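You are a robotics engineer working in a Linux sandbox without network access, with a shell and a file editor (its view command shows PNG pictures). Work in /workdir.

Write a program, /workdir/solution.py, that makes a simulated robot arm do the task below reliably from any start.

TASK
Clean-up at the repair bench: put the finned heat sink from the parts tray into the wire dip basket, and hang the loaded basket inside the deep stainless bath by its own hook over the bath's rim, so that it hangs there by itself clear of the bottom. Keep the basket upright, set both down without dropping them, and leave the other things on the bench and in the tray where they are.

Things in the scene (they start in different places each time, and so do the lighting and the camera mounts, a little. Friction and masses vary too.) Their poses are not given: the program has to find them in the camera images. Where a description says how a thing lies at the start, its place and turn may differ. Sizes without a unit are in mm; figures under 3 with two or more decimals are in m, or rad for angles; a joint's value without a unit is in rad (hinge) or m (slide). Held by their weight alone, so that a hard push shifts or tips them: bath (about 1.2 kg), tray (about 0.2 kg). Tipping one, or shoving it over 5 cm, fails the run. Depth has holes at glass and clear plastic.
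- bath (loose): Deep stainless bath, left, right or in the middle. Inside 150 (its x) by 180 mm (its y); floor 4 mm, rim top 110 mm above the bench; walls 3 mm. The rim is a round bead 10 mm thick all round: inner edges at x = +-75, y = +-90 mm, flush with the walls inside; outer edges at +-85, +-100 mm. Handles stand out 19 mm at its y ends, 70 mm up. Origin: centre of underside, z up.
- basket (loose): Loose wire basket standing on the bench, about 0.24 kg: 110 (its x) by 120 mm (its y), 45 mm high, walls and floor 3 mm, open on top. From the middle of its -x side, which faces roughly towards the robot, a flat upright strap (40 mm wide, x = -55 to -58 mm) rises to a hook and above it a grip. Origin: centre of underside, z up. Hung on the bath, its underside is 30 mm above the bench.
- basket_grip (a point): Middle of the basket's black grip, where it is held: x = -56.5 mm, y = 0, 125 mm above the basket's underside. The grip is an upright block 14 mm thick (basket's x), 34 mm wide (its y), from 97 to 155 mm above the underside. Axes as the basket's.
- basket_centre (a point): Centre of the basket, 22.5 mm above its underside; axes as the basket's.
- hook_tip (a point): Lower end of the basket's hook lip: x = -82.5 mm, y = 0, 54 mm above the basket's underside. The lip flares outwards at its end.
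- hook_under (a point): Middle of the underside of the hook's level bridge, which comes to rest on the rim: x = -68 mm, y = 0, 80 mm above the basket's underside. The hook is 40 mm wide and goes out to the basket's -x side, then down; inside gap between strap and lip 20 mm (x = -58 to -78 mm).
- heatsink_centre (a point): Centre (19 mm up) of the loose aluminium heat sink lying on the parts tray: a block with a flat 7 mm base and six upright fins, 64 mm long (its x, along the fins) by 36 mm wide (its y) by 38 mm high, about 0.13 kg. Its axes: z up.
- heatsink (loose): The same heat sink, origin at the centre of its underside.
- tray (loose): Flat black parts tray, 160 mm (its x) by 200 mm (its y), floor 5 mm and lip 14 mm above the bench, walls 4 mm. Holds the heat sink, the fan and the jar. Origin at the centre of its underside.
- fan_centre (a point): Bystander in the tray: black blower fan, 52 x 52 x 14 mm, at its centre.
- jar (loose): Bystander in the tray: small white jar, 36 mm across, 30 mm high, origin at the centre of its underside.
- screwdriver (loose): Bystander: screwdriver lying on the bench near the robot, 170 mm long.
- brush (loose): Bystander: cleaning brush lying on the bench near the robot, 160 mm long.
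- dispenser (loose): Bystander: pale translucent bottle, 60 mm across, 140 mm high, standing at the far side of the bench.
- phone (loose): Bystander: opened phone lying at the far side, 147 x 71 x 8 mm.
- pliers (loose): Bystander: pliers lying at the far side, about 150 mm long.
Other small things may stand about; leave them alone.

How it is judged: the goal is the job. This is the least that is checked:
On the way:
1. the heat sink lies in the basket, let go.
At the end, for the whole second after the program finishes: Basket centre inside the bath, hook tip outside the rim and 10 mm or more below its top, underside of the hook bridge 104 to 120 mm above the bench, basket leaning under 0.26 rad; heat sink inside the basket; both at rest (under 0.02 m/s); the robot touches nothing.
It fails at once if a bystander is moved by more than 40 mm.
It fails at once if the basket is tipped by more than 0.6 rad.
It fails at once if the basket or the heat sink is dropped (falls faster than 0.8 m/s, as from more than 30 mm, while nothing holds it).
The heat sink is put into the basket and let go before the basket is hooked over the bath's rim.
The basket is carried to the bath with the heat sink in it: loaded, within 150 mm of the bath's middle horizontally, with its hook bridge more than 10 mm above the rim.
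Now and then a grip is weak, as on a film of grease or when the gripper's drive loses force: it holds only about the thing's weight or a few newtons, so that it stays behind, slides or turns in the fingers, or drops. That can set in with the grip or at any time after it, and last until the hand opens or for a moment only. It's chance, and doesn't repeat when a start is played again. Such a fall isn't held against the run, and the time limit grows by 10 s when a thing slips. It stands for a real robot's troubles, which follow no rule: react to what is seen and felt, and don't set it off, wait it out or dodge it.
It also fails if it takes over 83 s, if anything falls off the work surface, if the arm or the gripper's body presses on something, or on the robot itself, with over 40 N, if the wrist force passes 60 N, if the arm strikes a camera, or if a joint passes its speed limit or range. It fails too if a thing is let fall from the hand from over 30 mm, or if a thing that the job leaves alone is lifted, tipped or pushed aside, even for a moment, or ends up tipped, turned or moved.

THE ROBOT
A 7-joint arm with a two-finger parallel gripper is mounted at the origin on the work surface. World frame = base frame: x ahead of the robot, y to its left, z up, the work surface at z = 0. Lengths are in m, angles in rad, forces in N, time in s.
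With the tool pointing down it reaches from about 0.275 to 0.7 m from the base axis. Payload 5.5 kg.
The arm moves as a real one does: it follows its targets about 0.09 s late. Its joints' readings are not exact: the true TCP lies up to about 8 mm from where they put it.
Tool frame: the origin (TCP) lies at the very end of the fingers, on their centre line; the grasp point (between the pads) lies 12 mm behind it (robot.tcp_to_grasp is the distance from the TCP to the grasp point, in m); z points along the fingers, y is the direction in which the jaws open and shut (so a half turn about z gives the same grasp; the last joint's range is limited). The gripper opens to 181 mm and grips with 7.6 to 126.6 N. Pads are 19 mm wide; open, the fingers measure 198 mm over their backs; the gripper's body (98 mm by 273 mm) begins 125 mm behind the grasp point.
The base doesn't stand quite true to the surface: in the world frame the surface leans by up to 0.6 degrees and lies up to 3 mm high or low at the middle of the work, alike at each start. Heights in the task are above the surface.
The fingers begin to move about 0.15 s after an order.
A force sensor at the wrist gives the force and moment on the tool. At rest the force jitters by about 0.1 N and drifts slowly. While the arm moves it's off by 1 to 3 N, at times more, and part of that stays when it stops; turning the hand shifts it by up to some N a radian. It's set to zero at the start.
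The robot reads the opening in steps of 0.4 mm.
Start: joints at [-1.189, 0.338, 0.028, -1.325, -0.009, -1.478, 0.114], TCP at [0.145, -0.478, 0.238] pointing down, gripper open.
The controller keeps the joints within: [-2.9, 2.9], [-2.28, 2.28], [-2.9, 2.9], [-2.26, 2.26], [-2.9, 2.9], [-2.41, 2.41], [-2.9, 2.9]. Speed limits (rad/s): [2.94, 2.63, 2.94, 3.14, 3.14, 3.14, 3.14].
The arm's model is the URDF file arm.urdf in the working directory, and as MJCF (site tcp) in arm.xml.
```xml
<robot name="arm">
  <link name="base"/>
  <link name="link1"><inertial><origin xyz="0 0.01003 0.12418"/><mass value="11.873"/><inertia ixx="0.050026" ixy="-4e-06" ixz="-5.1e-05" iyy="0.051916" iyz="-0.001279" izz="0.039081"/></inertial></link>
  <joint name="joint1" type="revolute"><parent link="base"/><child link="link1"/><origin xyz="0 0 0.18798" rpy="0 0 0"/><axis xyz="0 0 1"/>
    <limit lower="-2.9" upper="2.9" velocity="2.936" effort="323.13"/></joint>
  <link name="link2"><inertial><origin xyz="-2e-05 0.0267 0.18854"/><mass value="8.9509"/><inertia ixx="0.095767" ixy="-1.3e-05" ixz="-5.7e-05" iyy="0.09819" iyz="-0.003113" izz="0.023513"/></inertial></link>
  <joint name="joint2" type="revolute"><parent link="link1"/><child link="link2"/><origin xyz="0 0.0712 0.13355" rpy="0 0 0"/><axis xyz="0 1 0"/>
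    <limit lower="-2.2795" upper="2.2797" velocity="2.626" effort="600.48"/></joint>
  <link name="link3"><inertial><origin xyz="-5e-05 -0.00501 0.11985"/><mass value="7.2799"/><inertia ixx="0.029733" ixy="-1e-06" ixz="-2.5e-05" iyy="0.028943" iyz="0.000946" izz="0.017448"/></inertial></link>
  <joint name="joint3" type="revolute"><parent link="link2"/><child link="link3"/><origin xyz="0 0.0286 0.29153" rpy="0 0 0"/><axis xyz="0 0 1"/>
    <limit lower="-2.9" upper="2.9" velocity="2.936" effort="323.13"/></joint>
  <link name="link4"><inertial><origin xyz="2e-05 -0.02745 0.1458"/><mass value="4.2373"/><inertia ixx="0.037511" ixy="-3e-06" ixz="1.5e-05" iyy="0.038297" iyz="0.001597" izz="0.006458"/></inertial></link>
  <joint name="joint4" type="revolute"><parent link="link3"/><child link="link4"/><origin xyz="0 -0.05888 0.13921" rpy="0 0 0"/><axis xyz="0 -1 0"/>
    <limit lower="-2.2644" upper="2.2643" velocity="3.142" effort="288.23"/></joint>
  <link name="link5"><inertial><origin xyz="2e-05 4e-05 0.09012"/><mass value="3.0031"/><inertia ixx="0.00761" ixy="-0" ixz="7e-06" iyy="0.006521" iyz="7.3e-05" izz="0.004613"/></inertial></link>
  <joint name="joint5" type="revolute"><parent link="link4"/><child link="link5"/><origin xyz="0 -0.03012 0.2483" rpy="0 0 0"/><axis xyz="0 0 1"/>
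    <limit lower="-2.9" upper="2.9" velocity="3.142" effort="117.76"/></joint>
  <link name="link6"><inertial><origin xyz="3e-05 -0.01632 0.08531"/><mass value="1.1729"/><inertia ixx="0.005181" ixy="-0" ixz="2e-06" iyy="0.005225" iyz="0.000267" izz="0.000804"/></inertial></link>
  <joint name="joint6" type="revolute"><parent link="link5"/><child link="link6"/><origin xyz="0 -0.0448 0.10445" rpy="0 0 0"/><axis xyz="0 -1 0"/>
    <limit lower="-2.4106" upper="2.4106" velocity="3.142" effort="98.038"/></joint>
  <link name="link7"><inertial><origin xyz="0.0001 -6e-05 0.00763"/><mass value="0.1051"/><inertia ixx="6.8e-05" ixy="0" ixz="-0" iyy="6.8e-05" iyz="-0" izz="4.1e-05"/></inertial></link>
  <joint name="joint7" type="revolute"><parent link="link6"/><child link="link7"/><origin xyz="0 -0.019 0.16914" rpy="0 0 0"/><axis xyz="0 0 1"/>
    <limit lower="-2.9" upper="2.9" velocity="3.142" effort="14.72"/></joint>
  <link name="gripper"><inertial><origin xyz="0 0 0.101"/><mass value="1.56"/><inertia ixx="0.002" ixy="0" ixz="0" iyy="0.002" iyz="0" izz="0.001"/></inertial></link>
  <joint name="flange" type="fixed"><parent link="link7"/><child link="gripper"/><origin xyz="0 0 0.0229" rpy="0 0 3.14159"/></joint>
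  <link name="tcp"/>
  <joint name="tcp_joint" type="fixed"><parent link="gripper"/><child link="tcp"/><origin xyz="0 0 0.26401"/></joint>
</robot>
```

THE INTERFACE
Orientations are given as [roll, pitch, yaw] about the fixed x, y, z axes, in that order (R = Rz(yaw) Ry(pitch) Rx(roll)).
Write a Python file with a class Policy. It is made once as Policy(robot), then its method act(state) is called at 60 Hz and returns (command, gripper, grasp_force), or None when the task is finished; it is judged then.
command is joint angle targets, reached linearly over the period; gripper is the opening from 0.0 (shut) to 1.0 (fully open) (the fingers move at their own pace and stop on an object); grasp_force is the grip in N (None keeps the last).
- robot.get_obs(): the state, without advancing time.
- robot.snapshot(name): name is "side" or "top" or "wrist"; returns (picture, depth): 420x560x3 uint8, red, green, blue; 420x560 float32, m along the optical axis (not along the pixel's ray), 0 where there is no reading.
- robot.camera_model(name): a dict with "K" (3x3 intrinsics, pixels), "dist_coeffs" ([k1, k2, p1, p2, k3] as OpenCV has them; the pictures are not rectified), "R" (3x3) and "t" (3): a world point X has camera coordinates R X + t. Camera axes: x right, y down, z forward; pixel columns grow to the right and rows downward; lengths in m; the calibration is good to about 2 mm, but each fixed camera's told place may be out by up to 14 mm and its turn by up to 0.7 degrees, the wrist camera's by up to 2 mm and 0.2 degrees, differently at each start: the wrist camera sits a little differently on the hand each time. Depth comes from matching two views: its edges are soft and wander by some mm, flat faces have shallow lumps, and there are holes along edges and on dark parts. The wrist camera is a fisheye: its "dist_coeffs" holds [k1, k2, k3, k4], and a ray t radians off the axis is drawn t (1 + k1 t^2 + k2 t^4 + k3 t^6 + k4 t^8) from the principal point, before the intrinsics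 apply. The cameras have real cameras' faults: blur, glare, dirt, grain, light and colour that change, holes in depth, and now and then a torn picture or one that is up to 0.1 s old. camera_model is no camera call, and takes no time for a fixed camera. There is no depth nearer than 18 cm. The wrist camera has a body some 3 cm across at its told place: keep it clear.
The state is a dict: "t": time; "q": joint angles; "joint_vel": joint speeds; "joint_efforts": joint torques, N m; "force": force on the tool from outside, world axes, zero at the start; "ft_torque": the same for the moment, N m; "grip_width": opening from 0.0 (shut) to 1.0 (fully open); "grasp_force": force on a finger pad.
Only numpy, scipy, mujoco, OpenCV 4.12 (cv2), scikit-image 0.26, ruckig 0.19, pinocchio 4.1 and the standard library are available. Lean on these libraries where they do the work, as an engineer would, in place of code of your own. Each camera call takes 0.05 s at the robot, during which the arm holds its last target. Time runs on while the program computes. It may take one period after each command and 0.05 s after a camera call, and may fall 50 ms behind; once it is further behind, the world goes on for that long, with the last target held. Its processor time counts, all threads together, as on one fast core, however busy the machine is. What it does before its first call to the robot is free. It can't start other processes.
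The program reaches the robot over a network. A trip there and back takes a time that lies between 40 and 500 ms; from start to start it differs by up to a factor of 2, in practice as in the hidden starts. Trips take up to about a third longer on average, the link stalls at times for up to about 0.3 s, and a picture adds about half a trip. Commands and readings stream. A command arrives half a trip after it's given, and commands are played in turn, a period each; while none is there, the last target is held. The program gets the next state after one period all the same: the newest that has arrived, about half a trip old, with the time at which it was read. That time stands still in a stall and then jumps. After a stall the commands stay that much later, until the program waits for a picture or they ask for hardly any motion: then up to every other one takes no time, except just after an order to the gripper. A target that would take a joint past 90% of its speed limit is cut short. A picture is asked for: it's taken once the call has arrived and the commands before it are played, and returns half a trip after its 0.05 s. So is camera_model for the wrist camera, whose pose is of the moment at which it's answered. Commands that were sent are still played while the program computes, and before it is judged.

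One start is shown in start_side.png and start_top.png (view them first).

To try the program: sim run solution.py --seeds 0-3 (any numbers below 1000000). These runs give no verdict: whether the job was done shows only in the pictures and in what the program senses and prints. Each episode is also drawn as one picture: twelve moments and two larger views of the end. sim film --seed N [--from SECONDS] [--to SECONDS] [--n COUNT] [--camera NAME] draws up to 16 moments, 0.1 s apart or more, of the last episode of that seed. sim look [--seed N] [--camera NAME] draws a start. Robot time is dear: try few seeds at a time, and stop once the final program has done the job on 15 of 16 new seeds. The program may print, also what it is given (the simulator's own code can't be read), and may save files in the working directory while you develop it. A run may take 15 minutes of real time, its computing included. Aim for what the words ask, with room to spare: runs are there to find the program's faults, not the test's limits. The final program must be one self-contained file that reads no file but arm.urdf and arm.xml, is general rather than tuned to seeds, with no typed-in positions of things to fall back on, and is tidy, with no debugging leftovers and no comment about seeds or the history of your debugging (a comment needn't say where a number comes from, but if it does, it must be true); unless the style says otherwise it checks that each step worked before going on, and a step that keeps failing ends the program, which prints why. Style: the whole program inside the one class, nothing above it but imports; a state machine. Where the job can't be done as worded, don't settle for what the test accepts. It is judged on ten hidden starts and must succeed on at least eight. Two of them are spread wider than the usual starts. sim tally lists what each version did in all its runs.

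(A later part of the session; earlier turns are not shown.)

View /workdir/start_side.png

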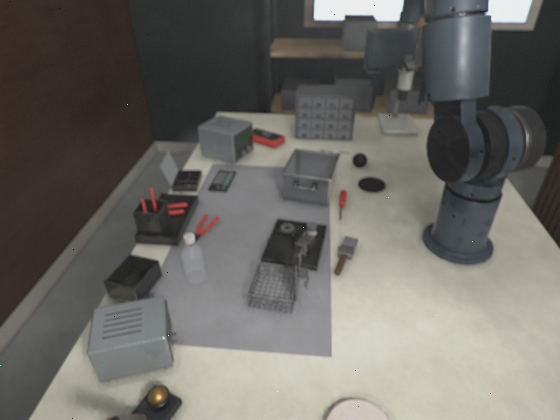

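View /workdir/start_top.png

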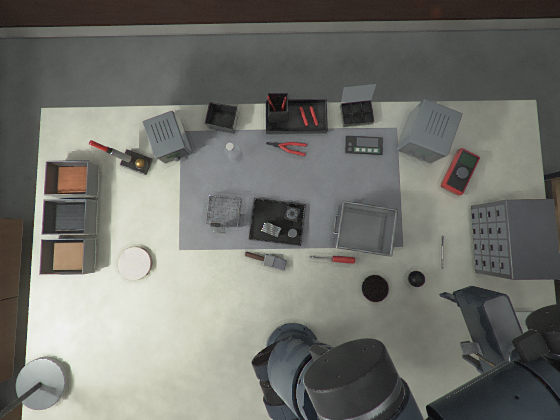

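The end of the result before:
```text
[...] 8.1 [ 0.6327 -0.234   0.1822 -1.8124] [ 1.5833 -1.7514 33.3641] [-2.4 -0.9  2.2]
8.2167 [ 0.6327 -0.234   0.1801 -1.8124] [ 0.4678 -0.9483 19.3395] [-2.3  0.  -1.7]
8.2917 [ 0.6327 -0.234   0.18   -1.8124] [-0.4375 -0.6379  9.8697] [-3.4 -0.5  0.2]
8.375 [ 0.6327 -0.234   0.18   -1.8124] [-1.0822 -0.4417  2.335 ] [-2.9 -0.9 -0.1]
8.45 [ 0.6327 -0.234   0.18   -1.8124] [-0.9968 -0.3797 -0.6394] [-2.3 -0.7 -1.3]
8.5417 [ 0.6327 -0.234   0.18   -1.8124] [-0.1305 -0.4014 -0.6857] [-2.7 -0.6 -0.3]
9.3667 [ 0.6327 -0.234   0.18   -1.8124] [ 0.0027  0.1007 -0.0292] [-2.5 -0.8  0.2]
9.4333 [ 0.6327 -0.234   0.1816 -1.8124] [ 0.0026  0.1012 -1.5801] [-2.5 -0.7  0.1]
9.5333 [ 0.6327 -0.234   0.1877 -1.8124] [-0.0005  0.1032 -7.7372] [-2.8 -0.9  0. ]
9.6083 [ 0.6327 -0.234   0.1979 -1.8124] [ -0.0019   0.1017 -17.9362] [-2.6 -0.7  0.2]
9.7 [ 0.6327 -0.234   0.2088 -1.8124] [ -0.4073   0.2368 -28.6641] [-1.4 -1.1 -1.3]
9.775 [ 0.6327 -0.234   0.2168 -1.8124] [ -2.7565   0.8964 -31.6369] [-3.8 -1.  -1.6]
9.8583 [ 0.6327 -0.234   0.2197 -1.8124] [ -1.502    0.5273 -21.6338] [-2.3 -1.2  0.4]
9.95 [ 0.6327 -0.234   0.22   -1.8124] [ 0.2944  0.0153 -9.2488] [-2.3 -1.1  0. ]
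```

```bash
cd /workdir; cat > solution.py <<'E'
from collections import Counter
from types import SimpleNamespace

import cv2
import mujoco
import numpy as np
import ruckig
from scipy.optimize import least_squares
from scipy.spatial import cKDTree
from scipy.spatial.transform import Rotation


class Policy:
    """Puts the heat sink into the basket and hangs the basket on the bath's rim.

    A state machine: each state is a generator method that yields once per control
    period and returns the next state. The top camera finds the things roughly; the
    wrist camera's depth measures each of them just before it is needed, and checks
    the result of each step. The tool always points down, so a hand pose is
    (x, y, z, yaw). Poses of things are 4x4 matrices in the world frame.
    """

    PERIOD = 1 / 60
    MAX_VISITS = 6

    # Robot
    JOINT_SPEED = 0.7 * np.array([2.94, 2.63, 2.94, 3.14, 3.14, 3.14, 3.14])
    WRIST_RANGE = 2.6
    SHOULDER_HEIGHT, ARM_LENGTH, HAND_LENGTH = 0.3215, 0.772, 0.456
    FULL_OPENING = 0.181
    FINGER_THICKNESS = 0.0085
    BODY_HALF, BODY_ABOVE_TCP = (0.049, 0.137), 0.136

    # Things
    SINK_LENGTH, SINK_WIDTH, SINK_HEIGHT = 0.064, 0.036, 0.038
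    BASKET_FLOOR, BASKET_HEIGHT, GRIP_THICKNESS = 0.003, 0.045, 0.014
    GRIP = np.array([-0.0565, 0, 0.125])
    HOOK_UNDER = np.array([-0.068, 0, 0.080])
    HOOK_TIP = np.array([-0.0825, 0, 0.054])
    BASKET_RIM = np.array([0.0535, 0.0585, 0.0435])
    BATH_RIM = np.array([0.080, 0.095, 0.110])

    # Handling
    TRAVEL_HEIGHT = 0.19
    CLEARANCE = 0.03
    TEST_LIFT = 0.015
    SINK_FORCE, BASKET_FORCE = 25.0, 50.0
    SINK_BITE = 0.019
    SINK_SPOT = np.array([0.007, 0, BASKET_FLOOR])
    GRIP_OPENING = 0.05
    BUMP_FORCE, TOUCH_FORCE = 12.0, 4.5

    # Height-map templates: (symmetry angle, parts). A part is (lowest, highest, weight,
    # rectangle, hole), with rectangles as (centre x, half x, half y).
    CELL = 0.004
    BATH_TEMPLATE = (np.pi, (
        (0.090, 0.130, 1.0, (0, 0.083, 0.098), (0, 0.077, 0.092)),
        (0.070, 1.000, -1.0, (0, 0.055, 0.070), None),
        (0.070, 1.000, -1.0, (0, 0.110, 0.125), (0, 0.097, 0.112))))
    BASKET_TEMPLATE = (2 * np.pi, (
        (0.120, 0.175, 0.4, (-0.0565, 0.006, 0.014), None),
        (0.060, 0.100, 0.1, (-0.073, 0.006, 0.016), None),
        (0.012, 0.065, 0.5, (0, 0.056, 0.061), (0, 0.051, 0.056)),
        (0.012, 1.000, -0.3, (0.005, 0.035, 0.042), None),
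        (0.025, 1.000, -0.5, (-0.012, 0.092, 0.085), (-0.012, 0.080, 0.072))))
    SINK_TEMPLATE = (np.pi, (
        (0.026, 0.062, 1.0, (0, 0.030, 0.016), None),
        (0.026, 1.000, -1.0, (0, 0.048, 0.034), (0, 0.038, 0.024))))
    SINK_ON_END_TEMPLATE = (np.pi / 2, (
        (0.056, 0.076, 1.0, (0, 0.016, 0.016), None),
        (0.040, 1.000, -1.0, (0, 0.034, 0.034), (0, 0.024, 0.024))))

    class Failure(Exception):
        """The job cannot go on."""

    class Dropped(Exception):
        """The thing in the hand has left the fingers."""

    def __init__(self, robot):
        self.model = mujoco.MjModel.from_xml_path("arm.xml")
        self.data = mujoco.MjData(self.model)
        self.robot = robot
        self.machine = self.run()
        self.rays = {}
        self.obs = self.q = self.pose = self.mount = None
        self.opening, self.force = self.FULL_OPENING, self.SINK_FORCE
        self.held_width = None
        self.overview = self.obstacles = None
        self.bath = self.basket = self.sink = None
        self.sink_search_radius = 0.07
        self.basket_home = self.in_hand = None

    def act(self, state):
        self.obs = state
        if next(self.machine, "finished") == "finished":
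            return None
        return self.q, self.opening / self.FULL_OPENING, self.force

    def run(self):
        self.q = np.array(self.obs["q"])
        tool = self.forward(self.q)
        self.pose = np.append(tool[:3, 3], self.yaw(tool))
        visits = Counter()
        state = self.survey
        try:
            while state is not None:
                visits[state] += 1
                if visits[state] > self.MAX_VISITS:
                    raise self.Failure(f"step '{state.__name__}' keeps failing")
                try:
                    state = yield from state()
                except self.Dropped:
                    self.say(f"lost the load during '{state.__name__}'")
                    state = self.recover
            self.say("done: the loaded basket hangs on the rim")
        except self.Failure as reason:
            self.say(f"giving up: {reason}")

    def say(self, text):
        print(f"[{self.obs['t']:5.1f} s] {text}")

    # ------------------------------------------------------------------ states

    def survey(self):
        """Find the bath, the basket and the heat sink with the top camera."""
        self.opening = self.GRIP_OPENING
        yield
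        camera = self.robot.camera_model("wrist")
        tool = self.forward(self.robot.get_obs()["q"])
        self.mount = np.linalg.inv(tool) @ self.camera_pose(camera)
        scan = self.top_scan()
        found = [self.search(scan.levelled, template, (0.475, 0), (0.275, 0.6))
                 for template in (self.BATH_TEMPLATE, self.BASKET_TEMPLATE, self.SINK_TEMPLATE)]
        if min(score for score, _ in found) < 0.45:
            self.say("the overview does not show all three things")
            return self.survey
        self.bath, self.basket, sink = (pose for _, pose in found)
        self.sink = SimpleNamespace(pose=sink)
        off_basket = np.linalg.norm(scan.levelled[:, :2] - self.basket[:2, 3], axis=1) > 0.1
        self.obstacles = scan.levelled[off_basket & (scan.levelled[:, 2] > 0.015)]
        return self.find_bath

    def find_bath(self):
        """Measure the bath from above."""
        yaw = self.wrist_yaw(self.yaw(self.bath), [self.bath[:2, 3]])
        scan = yield from self.look_at(self.bath[:2, 3], yaw)
        _, guess = self.search(scan.levelled, self.BATH_TEMPLATE, self.bath[:2, 3], 0.06)
        bath = self.fit_bath(scan, scan.bench @ guess)
        if bath is None:
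            self.say("cannot make out the bath")
            return self.find_bath
        self.bath = bath
        return self.find_basket

    def find_basket(self):
        """Measure the basket wherever it is, and decide what is left to do."""
        scan = yield from self.look_at(self.basket[:2, 3], self.basket_yaw())
        near_bath = np.linalg.norm(self.basket[:2, 3] - self.bath[:2, 3]) < 0.15
        if near_bath:
            bath = self.fit_bath(scan, self.bath)
            self.bath = self.bath if bath is None else bath
        basket = self.locate_basket(scan, near_bath)
        if basket is None:
            self.say("cannot make out the basket")
            return self.find_basket
        moved = np.linalg.norm(basket[:2, 3] - self.basket[:2, 3])
        self.basket = basket
        if moved > 0.05:
            return self.find_basket
        if self.basket_home is None:
            self.basket_home = basket
        if not self.is_loaded(scan):
            if self.is_hung():
                raise self.Failure("the basket hangs on the rim without the heat sink")
            return self.find_sink
        self.sink = SimpleNamespace(pose=basket, loaded=True)
        return None if self.is_hung() else self.grasp_basket

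    def find_sink(self):
        """Measure the heat sink wherever it is, and choose a free way to grasp it."""
        where = self.sink.pose[:2, 3]
        scan = yield from self.look_at(where, self.wrist_yaw(self.yaw(self.sink.pose), [where]))
        points = self.without(scan.points, self.bath_distance, self.bath, 0.006)
        points = self.without(points, self.basket_distance, self.basket, 0.004)
        sink = self.locate_sink(points, scan.bench, where, self.sink_search_radius)
        if sink is None:
            self.say("cannot make out the heat sink")
            self.sink_search_radius += 0.1
            self.sink.pose[:2, 3] += 0.08 * np.array([np.cos(self.pose[3]), np.sin(self.pose[3])]) * -1
            return self.find_sink
        self.sink = sink
        if np.linalg.norm(sink.pose[:2, 3] - where) > 0.05:
            return self.find_sink
        if self.lies_in_basket(sink):
            return self.find_basket
        sink.grasp = self.plan_sink_grasp(scan)
        if sink.grasp is None:
            self.say("no room for the fingers beside the heat sink")
            return self.find_sink
        return self.grasp_sink

    def grasp_sink(self):
        """Grasp the heat sink, lift it a little and see that it came along."""
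        grasp = self.sink.grasp
        if not (yield from self.take(grasp.pose, grasp.opening, grasp.width, self.SINK_FORCE)):
            self.say("missed the heat sink")
            return self.find_sink
        yield from self.move(self.raised(self.TEST_LIFT), 0.08)
        scan = yield from self.wrist_scan()
        between = self.to_local(scan.points, scan.tool)
        between = between[np.all(abs(between) < (0.015, 0.012, 0.04), axis=1)]
        if len(between) < 20 or -np.percentile(between[:, 2], 10) < self.SINK_BITE - 0.006:
            self.say("the heat sink slides in the fingers")
            yield from self.lower(grasp.pose[2], 0.015)
            yield from self.release(grasp.opening)
            return self.find_sink
        return self.load_basket

    def load_basket(self):
        """Carry the heat sink to the basket, coming in clear of the grip, and set it down."""
        grasp = self.sink.grasp
        spot = self.to_world(self.SINK_SPOT, self.basket)
        side = np.sign(self.to_local(self.pose[:3], self.basket)[1])
        gate = self.to_world(self.SINK_SPOT + (0.01, 0.07 * side, 0), self.basket)
        yaw = self.wrist_yaw(self.yaw(self.basket), [spot[:2]])
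        top = max(self.obstacle_height(self.pose[:2], gate[:2], 0.07), self.BASKET_HEIGHT)
        if self.path_distance(self.to_world(self.HOOK_UNDER, self.basket)[None, :2],
                              self.pose[:2], gate[:2])[0] < 0.07:
            top = self.TRAVEL_HEIGHT - self.CLEARANCE
        height = top + self.CLEARANCE + grasp.overhang
        for goal in ((*self.pose[:2], height, self.pose[3]), (*gate[:2], height, yaw), (*spot[:2], height, yaw)):
            yield from self.move(goal, 0.3)
        yield from self.settle()
        down = spot[2] + grasp.overhang
        if (yield from self.lower(down + 0.016, 0.08, self.BUMP_FORCE)) is False:
            yield from self.lower(down - 0.002, 0.012)
        self.sink.pose = self.frame(spot, yaw)
        yield from self.release(grasp.width + 0.016)
        return self.find_basket

    def grasp_basket(self):
        """Grasp the grip by its flat faces, lift a little and see that the basket came along."""
        x, y, z = self.to_world(self.GRIP, self.basket)
        z -= self.robot.tcp_to_grasp + 0.005
        if np.linalg.norm(self.basket[:2, 3] - self.bath[:2, 3]) < 0.15:
            z = max(z, self.bath[2, 3] + self.BATH_RIM[2] + 0.008)
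        grasp = (x, y, z, self.basket_yaw())
        if not (yield from self.take(grasp, self.GRIP_OPENING, self.GRIP_THICKNESS, self.BASKET_FORCE)):
            self.say("missed the basket's grip")
            return self.find_basket
        self.in_hand = np.linalg.inv(self.tool_frame(self.pose)) @ self.basket
        yield from self.move(self.raised(self.TEST_LIFT), 0.08)
        scan = yield from self.wrist_scan()
        slid = self.measure_in_hand(scan)
        if slid is None or slid > 0.005:
            self.say("the basket slides in the fingers")
            yield from self.lower(z, 0.01)
            yield from self.release(self.GRIP_OPENING)
            return self.find_basket
        return self.carry_basket

    def carry_basket(self):
        """Carry the basket to above the middle of the bath."""
        goal = self.hanging_pose(inward=0.012)
        top = max(self.obstacle_height(self.basket[:2, 3], self.bath[:2, 3], 0.11), self.BATH_RIM[2])
        height = top + self.CLEARANCE + self.in_hand[2, 3]
        yield from self.move((*self.pose[:2], height, self.pose[3]), 0.25)
        yield from self.move((*goal[:2], height, goal[3]), 0.3)
        return self.hang_basket

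    def hang_basket(self):
        """See hook and rim in one picture, lower the hook onto the rim and let go."""
        scan = yield from self.wrist_scan()
        bath = self.fit_bath(scan, self.bath)
        if bath is None or self.measure_in_hand(scan) is None:
            self.say("cannot make out the basket over the bath")
            return self.hang_basket
        self.bath = bath
        if self.lean(self.basket) > 0.12 or not self.is_loaded(scan):
            self.say("the basket has turned in the fingers, or is empty")
            return self.return_basket
        hover = self.pose.copy()
        goal = self.hanging_pose(inward=-0.001)
        lip = self.HOOK_UNDER[2] - self.HOOK_TIP[2]
        blocked = yield from self.move(goal + (0, 0, lip + 0.02, 0), 0.1, self.BUMP_FORCE)
        if not blocked:
            yield from self.settle()
            blocked = yield from self.lower(goal[2] + 0.008, 0.03)
        if not blocked:
            yield from self.lower(goal[2] - 0.002, 0.008)
        if self.pose[2] > goal[2] + lip / 2:
            self.say("the hook met something above its seat")
            yield from self.move((*self.pose[:2], hover[2], self.pose[3]), 0.1)
            return self.hang_basket
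        self.basket = self.hanging_basket()
        yield from self.release(self.GRIP_OPENING)
        return self.find_basket

    def return_basket(self):
        """Set the basket down where it first stood, to take it afresh."""
        home = self.hand_pose_for(self.basket_home, self.GRIP)
        sag = 0.08 * np.sin(self.lean(self.basket))
        yield from self.move(self.raised(sag), 0.1)
        yield from self.move((*home[:2], self.pose[2], home[3]), 0.3)
        yield from self.lower(home[2] + sag + 0.01, 0.1, self.BUMP_FORCE)
        yield from self.lower(home[2] - 0.002, 0.012)
        self.basket = self.basket_home
        yield from self.release(self.GRIP_OPENING)
        return self.find_basket

    def recover(self):
        """After a drop, look for the fallen thing below the place where the hand lost it."""
        tool = self.forward(self.obs["q"])
        self.held_width = None
        yield from self.halt()
        if self.in_hand is None:
            self.sink.pose = self.frame(tool[:3, 3], self.yaw(tool))
            self.sink_search_radius = 0.2
            following = self.find_sink
        else:
            self.basket = tool @ self.in_hand
            following = self.find_basket
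        self.in_hand = None
        yield from self.move(self.raised(0.01), 0.08)
        return following

    # ---------------------------------------------------------------- planning

    def wrist_yaw(self, yaw, places, turns=None):
        """Of the two hand yaws that give the same grasp, the nearer one the last joint allows."""
        turns = np.zeros(len(places)) if turns is None else np.array(turns)
        bearings = np.array([np.arctan2(y, x) + 0.05 / np.hypot(x, y) for x, y in places])
        options = yaw + np.pi * np.arange(-3, 4)
        excess = [max(0, abs(bearings - option - turns).max() - self.WRIST_RANGE) for option in options]
        return options[np.argmin(100 * np.array(excess) + abs(options - bearings[0]) + 0.5 * abs(options - self.pose[3]))]

    def basket_yaw(self):
        """Hand yaw with the jaws across the grip's flat faces, good for the hanging too."""
        hanging = self.hanging_basket()
        turn = self.wrap(self.yaw(hanging) - self.yaw(self.basket))
        places = [self.to_world(self.GRIP, pose)[:2] for pose in (self.basket, hanging)]
        return self.wrist_yaw(self.yaw(self.basket) + np.pi / 2, places, (0, turn))

    def hanging_basket(self, inward=0.0):
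        """The basket's pose with its hook on the middle of the long rim nearer the robot."""
        bath = self.bath
        if bath[:2, 0] @ bath[:2, 3] < 0:
            bath = bath @ self.frame((0, 0, 0), np.pi)
        seat = np.array([inward - self.BATH_RIM[0], 0, self.BATH_RIM[2]])
        return bath @ self.frame(seat - self.HOOK_UNDER, 0)

    def hanging_pose(self, inward):
        return self.hand_pose_for(self.hanging_basket(inward), self.HOOK_UNDER)

    def hand_pose_for(self, basket, point):
        """Hand pose that gives the held basket this yaw, and this place at one of its points."""
        yaw = self.pose[3] + self.wrap(self.yaw(basket) - self.yaw(self.tool_frame(self.pose) @ self.in_hand))
        offset = self.to_world(point, self.tool_frame((0, 0, 0, yaw)) @ self.in_hand)
        return np.append(self.to_world(point, basket) - offset, yaw)

    def plan_sink_grasp(self, scan):
        """The first grasp with room for the fingers and the gripper's body, or None."""
        sink = self.sink
        tcp = sink.pose[:3, 3] - (0, 0, self.SINK_BITE)
        for turn, width in ((0, sink.size[1]), (np.pi / 2, sink.size[0])):
            yaw = self.wrist_yaw(self.yaw(sink.pose) + turn, [tcp[:2]])
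            x, y, z = self.to_local(scan.points, self.frame(tcp, yaw)).T
            body = (abs(x) < self.BODY_HALF[0]) & (abs(y) < self.BODY_HALF[1]) & (z > self.BODY_ABOVE_TCP)
            for gap in (0.012, 0.006):
                back = width / 2 + gap + self.FINGER_THICKNESS + 0.003
                fingers = (abs(x) < 0.013) & (abs(y) > width / 2 + 0.004) & (abs(y) < back) & (z > -0.002)
                if np.count_nonzero(body | fingers) < 6:
                    return SimpleNamespace(pose=np.append(tcp, yaw), width=width, opening=width + 2 * gap,
                                           overhang=sink.height - self.SINK_BITE)
        return None

    def obstacle_height(self, start, end, radius):
        """Height of the tallest thing that the overview shows along a straight path."""
        heights = self.obstacles[self.path_distance(self.obstacles[:, :2], start, end) < radius, 2]
        return np.sort(heights)[-5] if len(heights) >= 5 else 0.0

    def lies_in_basket(self, sink):
        x, y, top = self.to_local(sink.pose[:3, 3], self.basket)
        return abs(x) < 0.04 and abs(y) < 0.045 and top < sink.height + 0.012

    def is_loaded(self, scan):
        points = self.without(scan.points, self.basket_distance, self.basket, 0.004)
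        points = points[np.all(abs(self.to_local(points, self.basket)[:, :2]) < self.BASKET_RIM[:2], axis=1)]
        sink = self.locate_sink(points, self.basket, self.basket[:2, 3], 0.045)
        return sink is not None and self.lies_in_basket(sink)

    def is_hung(self):
        in_bath = np.linalg.inv(self.bath) @ self.basket
        tip, bridge = self.to_world(self.HOOK_TIP, in_bath), self.to_world(self.HOOK_UNDER, in_bath)
        inside = np.all(abs(in_bath[:2, 3]) < self.BATH_RIM[:2])
        hooked = np.any(abs(tip[:2]) > self.BATH_RIM[:2]) and tip[2] < self.BATH_RIM[2] - 0.012
        return inside and hooked and abs(bridge[2] - self.BATH_RIM[2]) < 0.008 and self.lean(in_bath) < 0.24

    # -------------------------------------------------------------- perception

    def top_scan(self):
        camera = self.robot.camera_model("top")
        _, depth = self.robot.snapshot("top")
        points = self.unproject("top", depth, self.camera_pose(camera))
        return self.level(points[(abs(points[:, 0] - 0.5) < 0.35) & (abs(points[:, 1]) < 0.7)], 0.004)

    def wrist_scan(self):
        """Points seen by the wrist camera once the arm is still, without the fingers."""
        yield from self.settle()
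        _, depth = self.robot.snapshot("wrist")
        self.obs = self.robot.get_obs()
        self.check_load()
        tool = self.forward(self.obs["q"])
        points = self.unproject("wrist", depth, tool @ self.mount)
        x, y, z = self.to_local(points, tool).T
        fingers = (abs(x) < 0.025) & (abs(y) > self.width() / 2 - 0.002) & (abs(y) < self.width() / 2 + 0.03) & (z < 0.003)
        scan = self.level(points[~fingers & (z > -0.06) & (np.hypot(x - 0.08, y) < 0.35)], 0.002)
        scan.tool = tool
        return scan

    def look_at(self, place, yaw):
        """Take a wrist scan with the camera above a place."""
        offset = self.to_world(self.mount[:3, 3], self.tool_frame((0, 0, 0, yaw)))[:2]
        yield from self.travel((*(place - 0.75 * offset), self.TRAVEL_HEIGHT, yaw))
        return (yield from self.wrist_scan())

    def unproject(self, name, depth, pose):
        if name not in self.rays:
            camera = self.robot.camera_model(name)
            pixels = np.indices(depth.shape, dtype=float)[::-1].reshape(2, -1, 1).transpose(1, 2, 0).copy()
            undistort = cv2.fisheye.undistortPoints if name == "wrist" else cv2.undistortPoints
            plane = undistort(pixels, camera["K"], camera["dist_coeffs"]).reshape(-1, 2)
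            self.rays[name] = np.column_stack([plane, np.ones(len(plane))])
        valid = depth.ravel() > 0
        return self.to_world(self.rays[name][valid] * depth.reshape(-1, 1)[valid], pose)

    def level(self, points, tolerance):
        """A scan: the points, the bench's frame, and the points in that frame."""
        low = points[abs(points[:, 2]) < 0.04][::5]
        if len(low) < 200:
            raise self.Failure("the camera does not show the bench")
        basis = np.column_stack([low[:, :2], np.ones(len(low))])
        plane = np.array([0, 0, np.median(low[:, 2])])
        for band in tolerance * np.array([5, 2, 1, 1]):
            on = abs(low[:, 2] - basis @ plane) < band
            plane = np.linalg.lstsq(basis[on], low[on, 2], rcond=None)[0]
        bench = np.eye(4)
        bench[:3, :3] = Rotation.from_rotvec([plane[1], -plane[0], 0]).as_matrix()
        bench[2, 3] = plane[2]
        return SimpleNamespace(points=points, bench=bench, levelled=self.to_local(points, bench))

    def search(self, points, template, centre, reach):
        """Best score (at most 1) and pose of a template on the height map around a centre."""
        symmetry, parts = template
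        pad = int(max(abs(x) + np.hypot(a, b) for _, _, _, (x, a, b), _ in parts) / self.CELL) + 1
        half = np.ceil(np.broadcast_to(reach, 2) / self.CELL).astype(int) + pad
        cells = np.round((points[:, :2] - centre) / self.CELL).astype(int)
        inside = np.all(abs(cells) <= half, axis=1)
        heights = np.full(2 * half + 1, -1, np.float32)
        np.maximum.at(heights, tuple((cells[inside] + half).T), points[inside, 2])
        heights = np.where(heights == -1, cv2.medianBlur(heights, 3), heights)
        bands = [((heights > low) & (heights < high)).astype(np.float32) for low, high, *_ in parts]
        u, v = self.CELL * np.mgrid[-pad:pad + 1, -pad:pad + 1]
        best = (-np.inf, None)
        for yaw in np.arange(-symmetry / 2, symmetry / 2, 0.1):
            x, y = u * np.cos(yaw) + v * np.sin(yaw), v * np.cos(yaw) - u * np.sin(yaw)
            score = 0
            for band, (_, _, weight, outline, hole) in zip(bands, parts):
                mask = (abs(x - outline[0]) <= outline[1]) & (abs(y) <= outline[2])
                if hole:
                    mask &= (abs(x - hole[0]) > hole[1]) | (abs(y) > hole[2])
                score = score + weight / mask.sum() * cv2.matchTemplate(band, mask.astype(np.float32), cv2.TM_CCORR)
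            if score.max() > best[0]:
                cell = np.array(np.unravel_index(score.argmax(), score.shape)) + pad - half
                best = (score.max(), self.frame((*(centre + cell * self.CELL), 0), yaw))
        return best

    def fit(self, points, distance, pose, gates, free):
        """Refine a pose so that nearby points lie on a shape; `free` picks from x, y, z and three turns."""
        def moved(values):
            step = np.zeros(6)
            step[free] = values
            change = self.frame(step[:3], 0)
            change[:3, :3] = Rotation.from_rotvec(15 * step[3:]).as_matrix()
            return pose @ change

        points = points[np.linalg.norm(points - pose[:3, 3], axis=1) < 0.2]
        for gate in gates:
            local = self.to_local(points, pose)
            near = points[(distance(local) < gate) & (local[:, 2] > 0.02)]
            if len(near) < 50:
                break
            near = near[::len(near) // 1200 + 1]
            pose = moved(least_squares(lambda values: distance(self.to_local(near, moved(values))),
                                       np.zeros(len(free)), loss="cauchy", f_scale=gate / 3,
                                       x_scale=0.005, max_nfev=12, ftol=1e-4).x)
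        return pose

    def rim_coverage(self, points, pose, rim):
        """Share of a rectangular rim along which there are points."""
        along = np.linspace(-1, 1, 12)
        samples = [(*xy, 1) for a in along for xy in ((a, 1), (a, -1), (1, a), (-1, a))] * rim
        local = self.to_local(points, pose)
        local = local[np.all(abs(local - (0, 0, rim[2])) < (rim[0] + 0.01, rim[1] + 0.01, 0.01), axis=1)]
        return np.mean(cKDTree(local).query(samples)[0] < 0.004)

    def fit_bath(self, scan, guess):
        standing = np.linalg.inv(scan.bench) @ guess
        standing = scan.bench @ self.frame((*standing[:2, 3], 0), self.yaw(standing))
        pose = self.fit(scan.points, self.bath_distance, standing, (0.012, 0.005, 0.003), [0, 1, 5])
        return pose if self.rim_coverage(scan.points, pose, self.BATH_RIM) > 0.5 else None

    def fit_basket(self, points, guesses):
        """The first fit that shows most of the basket's rim, or None."""
        for guess in guesses:
            pose = self.fit(points, self.basket_distance, guess, (0.012, 0.006, 0.004), list(range(6)))
            if self.rim_coverage(points, pose, self.BASKET_RIM) > 0.6:
                return pose
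        return None

    def locate_basket(self, scan, near_bath):
        points = self.without(scan.points, self.bath_distance, self.bath, 0.003)

        def guesses():
            if near_bath:
                yield self.hanging_basket()
            for reach in (0.05, 0.15):
                levelled = self.to_local(points, scan.bench)
                yield scan.bench @ self.search(levelled, self.BASKET_TEMPLATE, self.basket[:2, 3], reach)[1]

        return self.fit_basket(points, guesses())

    def measure_in_hand(self, scan):
        """Update the held basket's pose; returns how far it has slid down, or None if unseen."""
        points = self.without(scan.points, self.bath_distance, self.bath, 0.003)
        expected = scan.tool @ self.in_hand
        basket = self.fit_basket(points, (self.frame((0, 0, -drop), 0) @ expected for drop in (0, 0.015, 0.03)))
        if basket is None:
            return None
        self.basket, self.in_hand = basket, np.linalg.inv(scan.tool) @ basket
        return expected[2, 3] - basket[2, 3]

    def locate_sink(self, points, support, where, reach):
        """The heat sink, lying or on end: pose of the middle of its top, footprint and height."""
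        points = self.to_local(points, support)
        centre = self.to_local(np.append(where, support[2, 3]), support)[:2]
        shapes = ((self.SINK_TEMPLATE, (self.SINK_LENGTH, self.SINK_WIDTH), self.SINK_HEIGHT),
                  (self.SINK_ON_END_TEMPLATE, (self.SINK_HEIGHT, self.SINK_WIDTH), self.SINK_LENGTH))
        for template, size, height in shapes:
            score, rough = self.search(points, template, centre, reach)
            local = self.to_local(points, rough)
            upper = local[np.all(abs(local[:, :2]) < np.array(size) / 2 + 0.007, axis=1)
                          & (abs(local[:, 2] - height - 0.01) < 0.021)]
            if score < 0.55 or len(upper) < 50:
                continue
            outlines = []
            for turn in np.linspace(-0.15, 0.15, 21):
                low, high = np.percentile(self.to_local(upper, self.frame((0, 0, 0), turn))[:, :2], (2, 98), axis=0)
                outlines.append((np.prod(high - low), turn, low, high))
            _, turn, low, high = min(outlines, key=lambda outline: outline[0])
            if np.all(abs(high - low - size) < 0.009):
                middle = (*((low + high) / 2), np.percentile(upper[:, 2], 95))
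                pose = support @ rough @ self.frame((0, 0, 0), turn) @ self.frame(middle, 0)
                return SimpleNamespace(pose=pose, size=size, height=height)
        return None

    def bath_distance(self, local):
        """Distance from points in the bath's frame to its rim bead and walls."""
        outward = np.max(abs(local[:, :2]) - self.BATH_RIM[:2], axis=1)
        above = local[:, 2] - (self.BATH_RIM[2] - 0.005)
        bead = np.hypot(outward, above) - 0.005
        wall = np.hypot(outward + 0.0035, np.maximum(above, 0)) - 0.0015
        return abs(np.minimum(bead, wall))

    def basket_distance(self, local):
        """Distance from points in the basket's frame to its rim, grip, strap and hook bridge."""
        outward = np.max(abs(local[:, :2]) - self.BASKET_RIM[:2], axis=1)
        distance = np.hypot(outward, local[:, 2] - self.BASKET_RIM[2])
        for centre, half in (((-0.0565, 0, 0.126), (0.007, 0.017, 0.029)),
                             ((-0.0565, 0, 0.070), (0, 0.020, 0.027)),
                             ((-0.0690, 0, 0.083), (0.011, 0.020, 0))):
            excess = abs(local - centre) - half
            box = np.linalg.norm(np.maximum(excess, 0), axis=1) - np.minimum(excess.max(axis=1), 0)
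            distance = np.minimum(distance, box)
        return distance

    def without(self, points, distance, pose, margin):
        return points[distance(self.to_local(points, pose)) > margin]

    # ------------------------------------------------------------------ motion

    def take(self, pose, opening, width, force):
        """Come down on a thing and close on it; returns whether it is held."""
        self.opening, self.force = opening, force
        yield from self.move((*pose[:2], self.pose[2], pose[3]), 0.3)
        yield from self.move((*pose[:2], min(self.pose[2], pose[2] + 0.06), pose[3]), 0.25)
        yield from self.settle()
        if not (yield from self.lower(pose[2], 0.06, self.BUMP_FORCE)):
            yield from self.settle()
            self.opening = 0.0
            yield from self.wait_until(lambda: self.obs["grasp_force"] > 0.5 * force or self.width() < 0.004, 1.5)
            yield from self.wait(0.15)
            if abs(self.width() - width) < 0.006:
                self.held_width = self.width()
                return True
        yield from self.release(opening)
        return False

    def release(self, opening):
        """Open the fingers gently where they are."""
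        self.held_width = self.in_hand = None
        for self.opening in np.linspace(min(self.width(), opening), opening, 25):
            yield
        yield from self.wait_until(lambda: self.width() > opening - 0.003, 1.5)

    def travel(self, goal):
        """Rise above everything on the bench, then swing round the base to a goal."""
        if self.pose[2] < self.TRAVEL_HEIGHT - 0.001:
            yield from self.move((*self.pose[:2], self.TRAVEL_HEIGHT, self.pose[3]), 0.25)
        self.opening = self.GRIP_OPENING
        start, end = (np.array([np.hypot(x, y), np.arctan2(y, x), z, yaw]) for x, y, z, yaw in (self.pose, goal))
        end[0] = np.clip(end[0], 0.3, self.reach(end[2]))

        def path(share):
            radius, bearing, z, yaw = start + share * (end - start)
            return np.array([radius * np.cos(bearing), radius * np.sin(bearing), z, yaw])

        yield from self.follow(path, 0.5, None)

    def move(self, goal, speed, force_limit=None):
        """Move in a straight line; returns whether a contact cut the move short."""
        start, goal = self.pose.copy(), np.array(goal, float)
        if np.hypot(*goal[:2]) > self.reach(goal[2]) + 0.015:
            raise self.Failure(f"the place {goal[:3].round(3)} is out of reach")
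        return (yield from self.follow(lambda share: start + share * (goal - start), speed, force_limit))

    def lower(self, height, speed, force_limit=TOUCH_FORCE):
        """Go down to a height or to a contact, and ease off that; returns whether it was felt."""
        touched = yield from self.move((*self.pose[:2], height, self.pose[3]), speed, force_limit)
        if touched:
            yield from self.move((*self.pose[:2], max(self.pose[2], self.contact_height), self.pose[3]), 0.05)
        return touched

    def follow(self, path, speed, force_limit):
        """Run along path(0..1), watching the load and the wrist force; returns whether it felt contact."""
        samples = np.array([path(share) for share in np.linspace(0, 1, 9)])
        length = max(np.linalg.norm(np.diff(samples[:, :3], axis=0), axis=1).sum(),
                     abs(samples[-1, 3] - samples[0, 3]) * speed / 1.5, 1e-4)
        planner, now, after = ruckig.Ruckig(1, self.PERIOD), ruckig.InputParameter(1), ruckig.OutputParameter(1)
        now.current_position, now.target_position = [0.0], [length]
        now.max_velocity, now.max_acceleration, now.max_jerk = [speed], [0.9], [7.0]
        rest_force = np.array(self.obs["force"])
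        touched = dropped = False
        result = ruckig.Result.Working
        while result == ruckig.Result.Working:
            result = planner.update(now, after)
            after.pass_to_input(now)
            yield from self.step_to(path(min(after.new_position[0] / length, 1)))
            if touched or dropped:
                continue
            dropped = self.load_lost()
            touched = force_limit is not None and np.linalg.norm(self.obs["force"] - rest_force) > force_limit
            if touched or dropped:
                self.stopped_at = self.forward(self.obs["q"])
                now.control_interface = ruckig.ControlInterface.Velocity
                now.max_acceleration, now.max_jerk = [1.5], [25.0]
        if dropped:
            raise self.Dropped
        return touched

    def step_to(self, pose):
        """Command the next pose, over several periods if a joint would be too fast."""
        start, end = self.q, self.inverse(pose)
        self.pose = pose
        periods = int(np.max(abs(end - start) / self.JOINT_SPEED) / self.PERIOD) + 1
        for self.q in np.linspace(start, end, periods + 1)[1:]:
            yield

    def settle(self):
        """Wait until the readings show the arm at rest at its target."""
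        def arrived():
            error = np.linalg.norm(self.forward(self.obs["q"])[:3, 3] - self.pose[:3])
            return error < 0.0015 and np.max(abs(self.obs["joint_vel"])) < 0.03

        yield from self.wait_until(arrived, 1.0)

    def wait(self, seconds):
        yield from self.wait_until(lambda: False, seconds)

    def wait_until(self, condition, timeout):
        for _ in range(round(timeout / self.PERIOD)):
            yield
            self.check_load()
            if condition():
                return

    def load_lost(self):
        return self.held_width is not None and self.width() < self.held_width - 0.006

    def check_load(self):
        if self.load_lost():
            self.stopped_at = self.forward(self.obs["q"])
            raise self.Dropped

    def width(self):
        return self.obs["grip_width"] * self.FULL_OPENING

    def raised(self, height):
        return self.pose + (0, 0, height, 0)

    # ---------------------------------------------------------------- geometry

    def forward(self, q):
        self.data.qpos[:] = q
        mujoco.mj_kinematics(self.model, self.data)
        tool = self.frame(self.data.site("tcp").xpos, 0)
        tool[:3, :3] = self.data.site("tcp").xmat.reshape(3, 3)
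        return tool

    def inverse(self, pose):
        """Joint angles for a hand pose near the last one, with the third joint drawn to zero."""
        goal, q = self.tool_frame(pose), self.q.copy()
        jacobian = np.zeros((7, 7))
        jacobian[6, 2] = 1
        for _ in range(2):
            tool = self.forward(q)
            mujoco.mj_comPos(self.model, self.data)
            mujoco.mj_jacSite(self.model, self.data, jacobian[:3], jacobian[3:6], self.data.site("tcp").id)
            turn = Rotation.from_matrix(goal[:3, :3] @ tool[:3, :3].T).as_rotvec()
            error = np.concatenate([goal[:3, 3] - tool[:3, 3], turn, [-0.02 * q[2]]])
            q += np.linalg.solve(jacobian.T @ jacobian + 1e-5 * np.eye(7), jacobian.T @ error)
        return q

    def reach(self, height):
        """Greatest distance from the base axis with the tool pointing down at this height."""
        return np.sqrt(self.ARM_LENGTH ** 2 - (height + self.HAND_LENGTH - self.SHOULDER_HEIGHT) ** 2)

    def tool_frame(self, pose):
        return self.frame(pose[:3], pose[3]) @ np.diag([1, -1, -1, 1])

    @staticmethod
    def frame(position, yaw):
        cos, sin = np.cos(yaw), np.sin(yaw)
        x, y, z = position
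        return np.array([[cos, -sin, 0, x], [sin, cos, 0, y], [0, 0, 1, z], [0, 0, 0, 1]])

    @staticmethod
    def camera_pose(camera):
        return np.linalg.inv(np.vstack([np.column_stack([camera["R"], camera["t"]]), [0, 0, 0, 1]]))

    @staticmethod
    def to_world(points, pose):
        return points @ pose[:3, :3].T + pose[:3, 3]

    @staticmethod
    def to_local(points, pose):
        return (points - pose[:3, 3]) @ pose[:3, :3]

    @staticmethod
    def yaw(pose):
        return np.arctan2(pose[1, 0], pose[0, 0])

    @staticmethod
    def lean(pose):
        return np.arccos(min(pose[2, 2], 1))

    @staticmethod
    def wrap(angle):
        return (angle + np.pi) % (2 * np.pi) - np.pi

    @staticmethod
    def path_distance(points, start, end):
        span = end - start
        share = np.clip((points - start) @ span / max(span @ span, 1e-9), 0, 1)
        return np.linalg.norm(points - start - share[:, None] * span, axis=1)
E
python - <<'E'
s=open('/workdir/solution.py').read()
s=s.replace("""        tool = self.forward(self.obs["q"])
        self.held_width = None
        yield from self.halt()
""","""        tool = self.stopped_at
        self.held_width = None
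""")
s=s.replace("self.contact_height","self.stopped_at[2, 3]")
s=s.replace("self.obs = self.q = self.pose = self.mount = None","self.obs = self.q = self.pose = self.mount = self.stopped_at = None")
s=s.replace("self.overview = self.obstacles = None","self.obstacles = None")
s=s.replace("if (yield from self.lower(down + 0.016, 0.08, self.BUMP_FORCE)) is False:","if not (yield from self.lower(down + 0.016, 0.08, self.BUMP_FORCE)):")
s=s.replace("SimpleNamespace(pose=basket, loaded=True)","SimpleNamespace(pose=basket.copy())")
s=s.replace("self.sink.pose[:2, 3] += 0.08 * np.array([np.cos(self.pose[3]), np.sin(self.pose[3])]) * -1","self.sink.pose[:2, 3] -= 0.08 * scan.tool[:2, 0]")
open('/workdir/solution.py','w').write(s)
E
cat > dev/dbg.py <<'E'

import pickle, time
Base = Policy
class Policy(Base):
    def __init__(s, robot):
        s.log=[]; s.scans=[]; s.cur=''
        class R:
            tcp_to_grasp=0.0115
            def get_obs(_): return robot.get_obs()
            def camera_model(_,n): return robot.camera_model(n)
            def snapshot(_,n):
                a=robot.snapshot(n); s.scans.append(dict(name=n,img=a[0],depth=a[1],state=s.cur,obs=robot.get_obs(),bath=s.bath,basket=s.basket,in_hand=s.in_hand)); return a
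        for n in 'survey find_bath find_basket find_sink grasp_sink load_basket grasp_basket carry_basket hang_basket return_basket recover'.split():
            def mk(n):
                f=getattr(s,n)
                def g(): s.cur=n; s.trace.append('%s@%.1f'%(n,s.obs['t'])); return (yield from f())
                g.__name__=n; return g
            setattr(s,n,mk(n))
        s.trace=[]; s.notes=[]
        Base.__init__(s,R())
    def n(s,*a): s.notes.append('%.1f '%s.obs['t']+' '.join(str(np.round(x,3)) if not isinstance(x,str) else x for x in a))
    def search(s,p,t,c,r):
        o=Base.search(s,p,t,c,r)
        s.n('search',len(t[1]),o[0],o[1][:2,3],s.yaw(o[1])); return o
    def rim_coverage(s,p,pose,rim):
        o=Base.rim_coverage(s,p,pose,rim); s.n('cover','bath' if rim[2]>.1 else 'basket',o,pose[:3,3]*1000,s.yaw(pose),s.lean(pose)); return o
    def measure_in_hand(s,scan):
        o=Base.measure_in_hand(s,scan); s.n('inhand',str(o),'grip',s.to_world(s.GRIP,s.in_hand)*1000,'hook',s.to_world(s.HOOK_UNDER,s.in_hand)*1000,s.lean(s.basket)); return o
    def lower(s,h,v,*a):
        o=yield from Base.lower(s,h,v,*a); s.n('lower',v,str(o),(s.pose[2]-h)*1000); return o
    def is_hung(s):
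        T=np.linalg.inv(s.bath)@s.basket
        if np.hypot(*T[:2,3])<.1: print('final: tip',(s.to_world(s.HOOK_TIP,T)*1000).round(1),'bridge',(s.to_world(s.HOOK_UNDER,T)*1000).round(1),'lean',s.lean(T).round(3),'bath moved',(1000*(s.bath[:2,3]-s.scans[1+1]['bath'][:2,3])).round(1))
        return Base.is_hung(s)
    def act(s,st):
        try: o=Base.act(s,st)
        except Exception:
            import traceback; traceback.print_exc(); o=None
        s.log.append((s.cur,st,s.pose.copy(),s.opening,s.held_width))
        if o is None or (st['t']>82 and len(s.log)%60==0):
            name='data/r_%06d.pkl'%(int(s.scans[0]['depth'].sum()*7)%1000000)
            print(' '.join(s.trace),name)
            pickle.dump(dict(log=s.log,scans=s.scans,notes=s.notes,mount=s.mount,rays={k:v.astype('f4') for k,v in s.rays.items()}),open(name,'wb'))
        return o
E
cat > dev/run.sh <<'E'
cd /workdir; cat solution.py dev/dbg.py $2 > dev/_t.py; sim run dev/_t.py --seeds $1
E
cat > dev/off.py <<'E'
import sys,pickle,glob,time;sys.path.insert(0,'.')
from solution import *
np.set_printoptions(precision=4,suppress=True,linewidth=150)
for f in sorted(glob.glob('data/p1_*')):
    shots,log,O=pickle.load(open(f,'rb'))
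    class R:
        def camera_model(_,n): return cur[2] if n=='wrist' else shots[0][2]
        def snapshot(_,n): return cur[1][0] if n=='wrist' else shots[0][1][0]
        def get_obs(_): return dict(q=cur[3],grip_width=1,t=0)
    s=Policy(R());cur=shots[1];s.obs=R().get_obs();t=time.time();list(s.survey());print('survey',time.time()-t,s.bath[:2,3],s.basket[:2,3],s.sink.pose[:2,3])
    s.settle=lambda:iter(())
    for cur in shots[1:]:
        t=time.time();s.pose=cur[4]
        try: next(s.wrist_scan())
        except StopIteration as e: scan=e.value
        t1=time.time()-t
        if cur[0]=='bath': o=s.fit_bath(scan,scan.bench@s.search(scan.levelled,s.BATH_TEMPLATE,s.bath[:2,3],.06)[1])
        if cur[0]=='basket': o=s.basket=s.locate_basket(scan,False);print(s.is_loaded(scan))
        if cur[0]=='sink': s.sink=s.locate_sink(scan.points,scan.bench,s.sink.pose[:2,3],.07);o=s.sink.pose;print(s.plan_sink_grasp(scan))
        print(cur[0],o[:3,3],s.yaw(o),round(t1,2),round(time.time()-t,2))
E
OMP_NUM_THREADS=1 python dev/off.py
```

```text
survey 0.5277032852172852 [0.551 0.348] [ 0.499 -0.068] [ 0.627 -0.276]
namespace(pose=array([ 0.6107, -0.2776,  0.0175,  0.5292]), width=0.036, opening=0.06, overhang=0.019)
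sink [ 0.6107 -0.2776  0.0365] 0.5292140247581494 0.02 0.03
False
basket [ 0.4803 -0.0742 -0.0035] -0.8347801811751436 0.01 0.31
False
basket [ 0.4824 -0.0719 -0.0027] -0.8214617930512774 0.01 0.3
bath [ 0.5364  0.3416 -0.0038] -0.18550680566388825 0.01 0.1
survey 0.5377914905548096 [ 0.551 -0.036] [ 0.471 -0.396] [0.455 0.404]
False
basket [ 0.4671 -0.38   -0.0027] -0.28734133346572127 0.02 0.33
False
basket [ 0.4675 -0.3811 -0.0022] -0.287096914332237 0.01 0.31
bath [ 0.5448 -0.0286 -0.0016] 0.03018217422795238 0.01 0.09
namespace(pose=array([ 0.4568,  0.4105,  0.0177, -0.2158]), width=0.036, opening=0.06, overhang=0.019)
sink [0.4568 0.4105 0.0367] -0.21580165663945738 0.01 0.02
survey 0.5235607624053955 [0.435 0.104] [ 0.615 -0.3  ] [0.451 0.44 ]
False
basket [ 0.6184 -0.3159 -0.0055] -0.21144929781225616 0.02 0.31
False
basket [ 0.62   -0.3163 -0.0049] -0.20078031531884172 0.01 0.3
bath [ 0.4398  0.0799 -0.0051] 0.19362772313344362 0.01 0.1
namespace(pose=array([0.457 , 0.414 , 0.0139, 0.3842]), width=0.036, opening=0.06, overhang=0.019)
sink [0.457  0.414  0.0329] 0.38416962291525386 0.01 0.02
```

```bash
cd /workdir; sed -i 's/SINK_BITE = 0.019/SINK_BITE = 0.017/; s/np.percentile(upper\[:, 2\], 95)/np.percentile(upper[:, 2], 98)/; s/self.lower(down - 0.002, 0.012)/self.lower(down - 0.004, 0.012)/' solution.py
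cat > dev/show.py <<'E'
import sys,pickle,numpy as np
sys.path.insert(0,'.')
from solution import Policy
np.set_printoptions(precision=1,suppress=True,linewidth=170)
D=pickle.load(open(sys.argv[1],'rb'));s=Policy(None)
if len(sys.argv)==2: print('\n'.join(D['notes']))
else:
    a,b,k=float(sys.argv[2]),float(sys.argv[3]),int(sys.argv[4])
    for cur,st,pose,op,hw in [l for l in D['log'] if a<=l[1]['t']<=b][::k]:
        print('%.2f'%st['t'],cur,pose[:3]*1000,s.forward(st['q'])[:3,3]*1000,'F',st['force'],'M',st['ft_torque']*10,'w %.1f/%.0f g %.1f'%(st['grip_width']*181,op*1000,st['grasp_force']))
E
bash dev/run.sh 1-2
```

```text
seed 1: ran (38.88 s, 1.38 s of it while the program computed)
  peaks (forces smoothed over 0.04 s; joint_speed as a share of its limit): {'wrist_N': 23.85, 'joint_speed': 0.59}
  printed:
    [ 35.9 s] cannot make out the basket over the bath
    [ 36.2 s] cannot make out the basket over the bath
    [ 36.5 s] cannot make out the basket over the bath
    [ 36.8 s] cannot make out the basket over the bath
    [ 37.1 s] cannot make out the basket over the bath
    [ 37.4 s] cannot make out the basket over the bath
    [ 37.4 s] giving up: step 'hang_basket' keeps failing
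    survey@0.0 find_bath@0.0 find_basket@3.5 find_sink@6.4 grasp_sink@10.0 load_basket@15.1 find_basket@24.3 grasp_basket@27.8 carry_basket@32.5 hang_basket@35.4 hang_basket@35.9 hang_basket@36.2 hang_basket@36.5 hang_basket@36.8 hang_basket@37.1 data/r_086478.pkl
seed 2: ran (44.65 s, 1.51 s of it while the program computed)
  peaks (forces smoothed over 0.04 s; joint_speed as a share of its limit): {'wrist_N': 41.13, 'joint_speed': 0.6}
  printed:
    [  9.3 s] no room for the fingers beside the heat sink
    [ 34.6 s] cannot make out the basket over the bath
    [ 35.0 s] cannot make out the basket over the bath
    [ 35.3 s] cannot make out the basket over the bath
    [ 35.6 s] cannot make out the basket over the bath
    [ 36.0 s] cannot make out the basket over the bath
    final: tip [-92.8  -0.6  85. ] bridge [-74.6  -0.8 108.6] lean 0.147 bath moved [1.9 0.5]
    [ 43.1 s] done: the loaded basket hangs on the rim
    survey@0.0 find_bath@0.0 find_basket@4.4 find_sink@7.0 find_sink@9.3 grasp_sink@11.0 load_basket@16.1 find_basket@22.6 grasp_basket@26.1 carry_basket@31.3 hang_basket@34.0 hang_basket@34.6 hang_basket@35.0 hang_basket@35.3 hang_basket@35.6 hang_basket@36.0 find_basket@41.2 data/r_240217.pkl
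seed 1 drawn, picture: /workdir/pics/film_6_1.png
seed 2 drawn, picture: /workdir/pics/film_6_2.png
2 run
```

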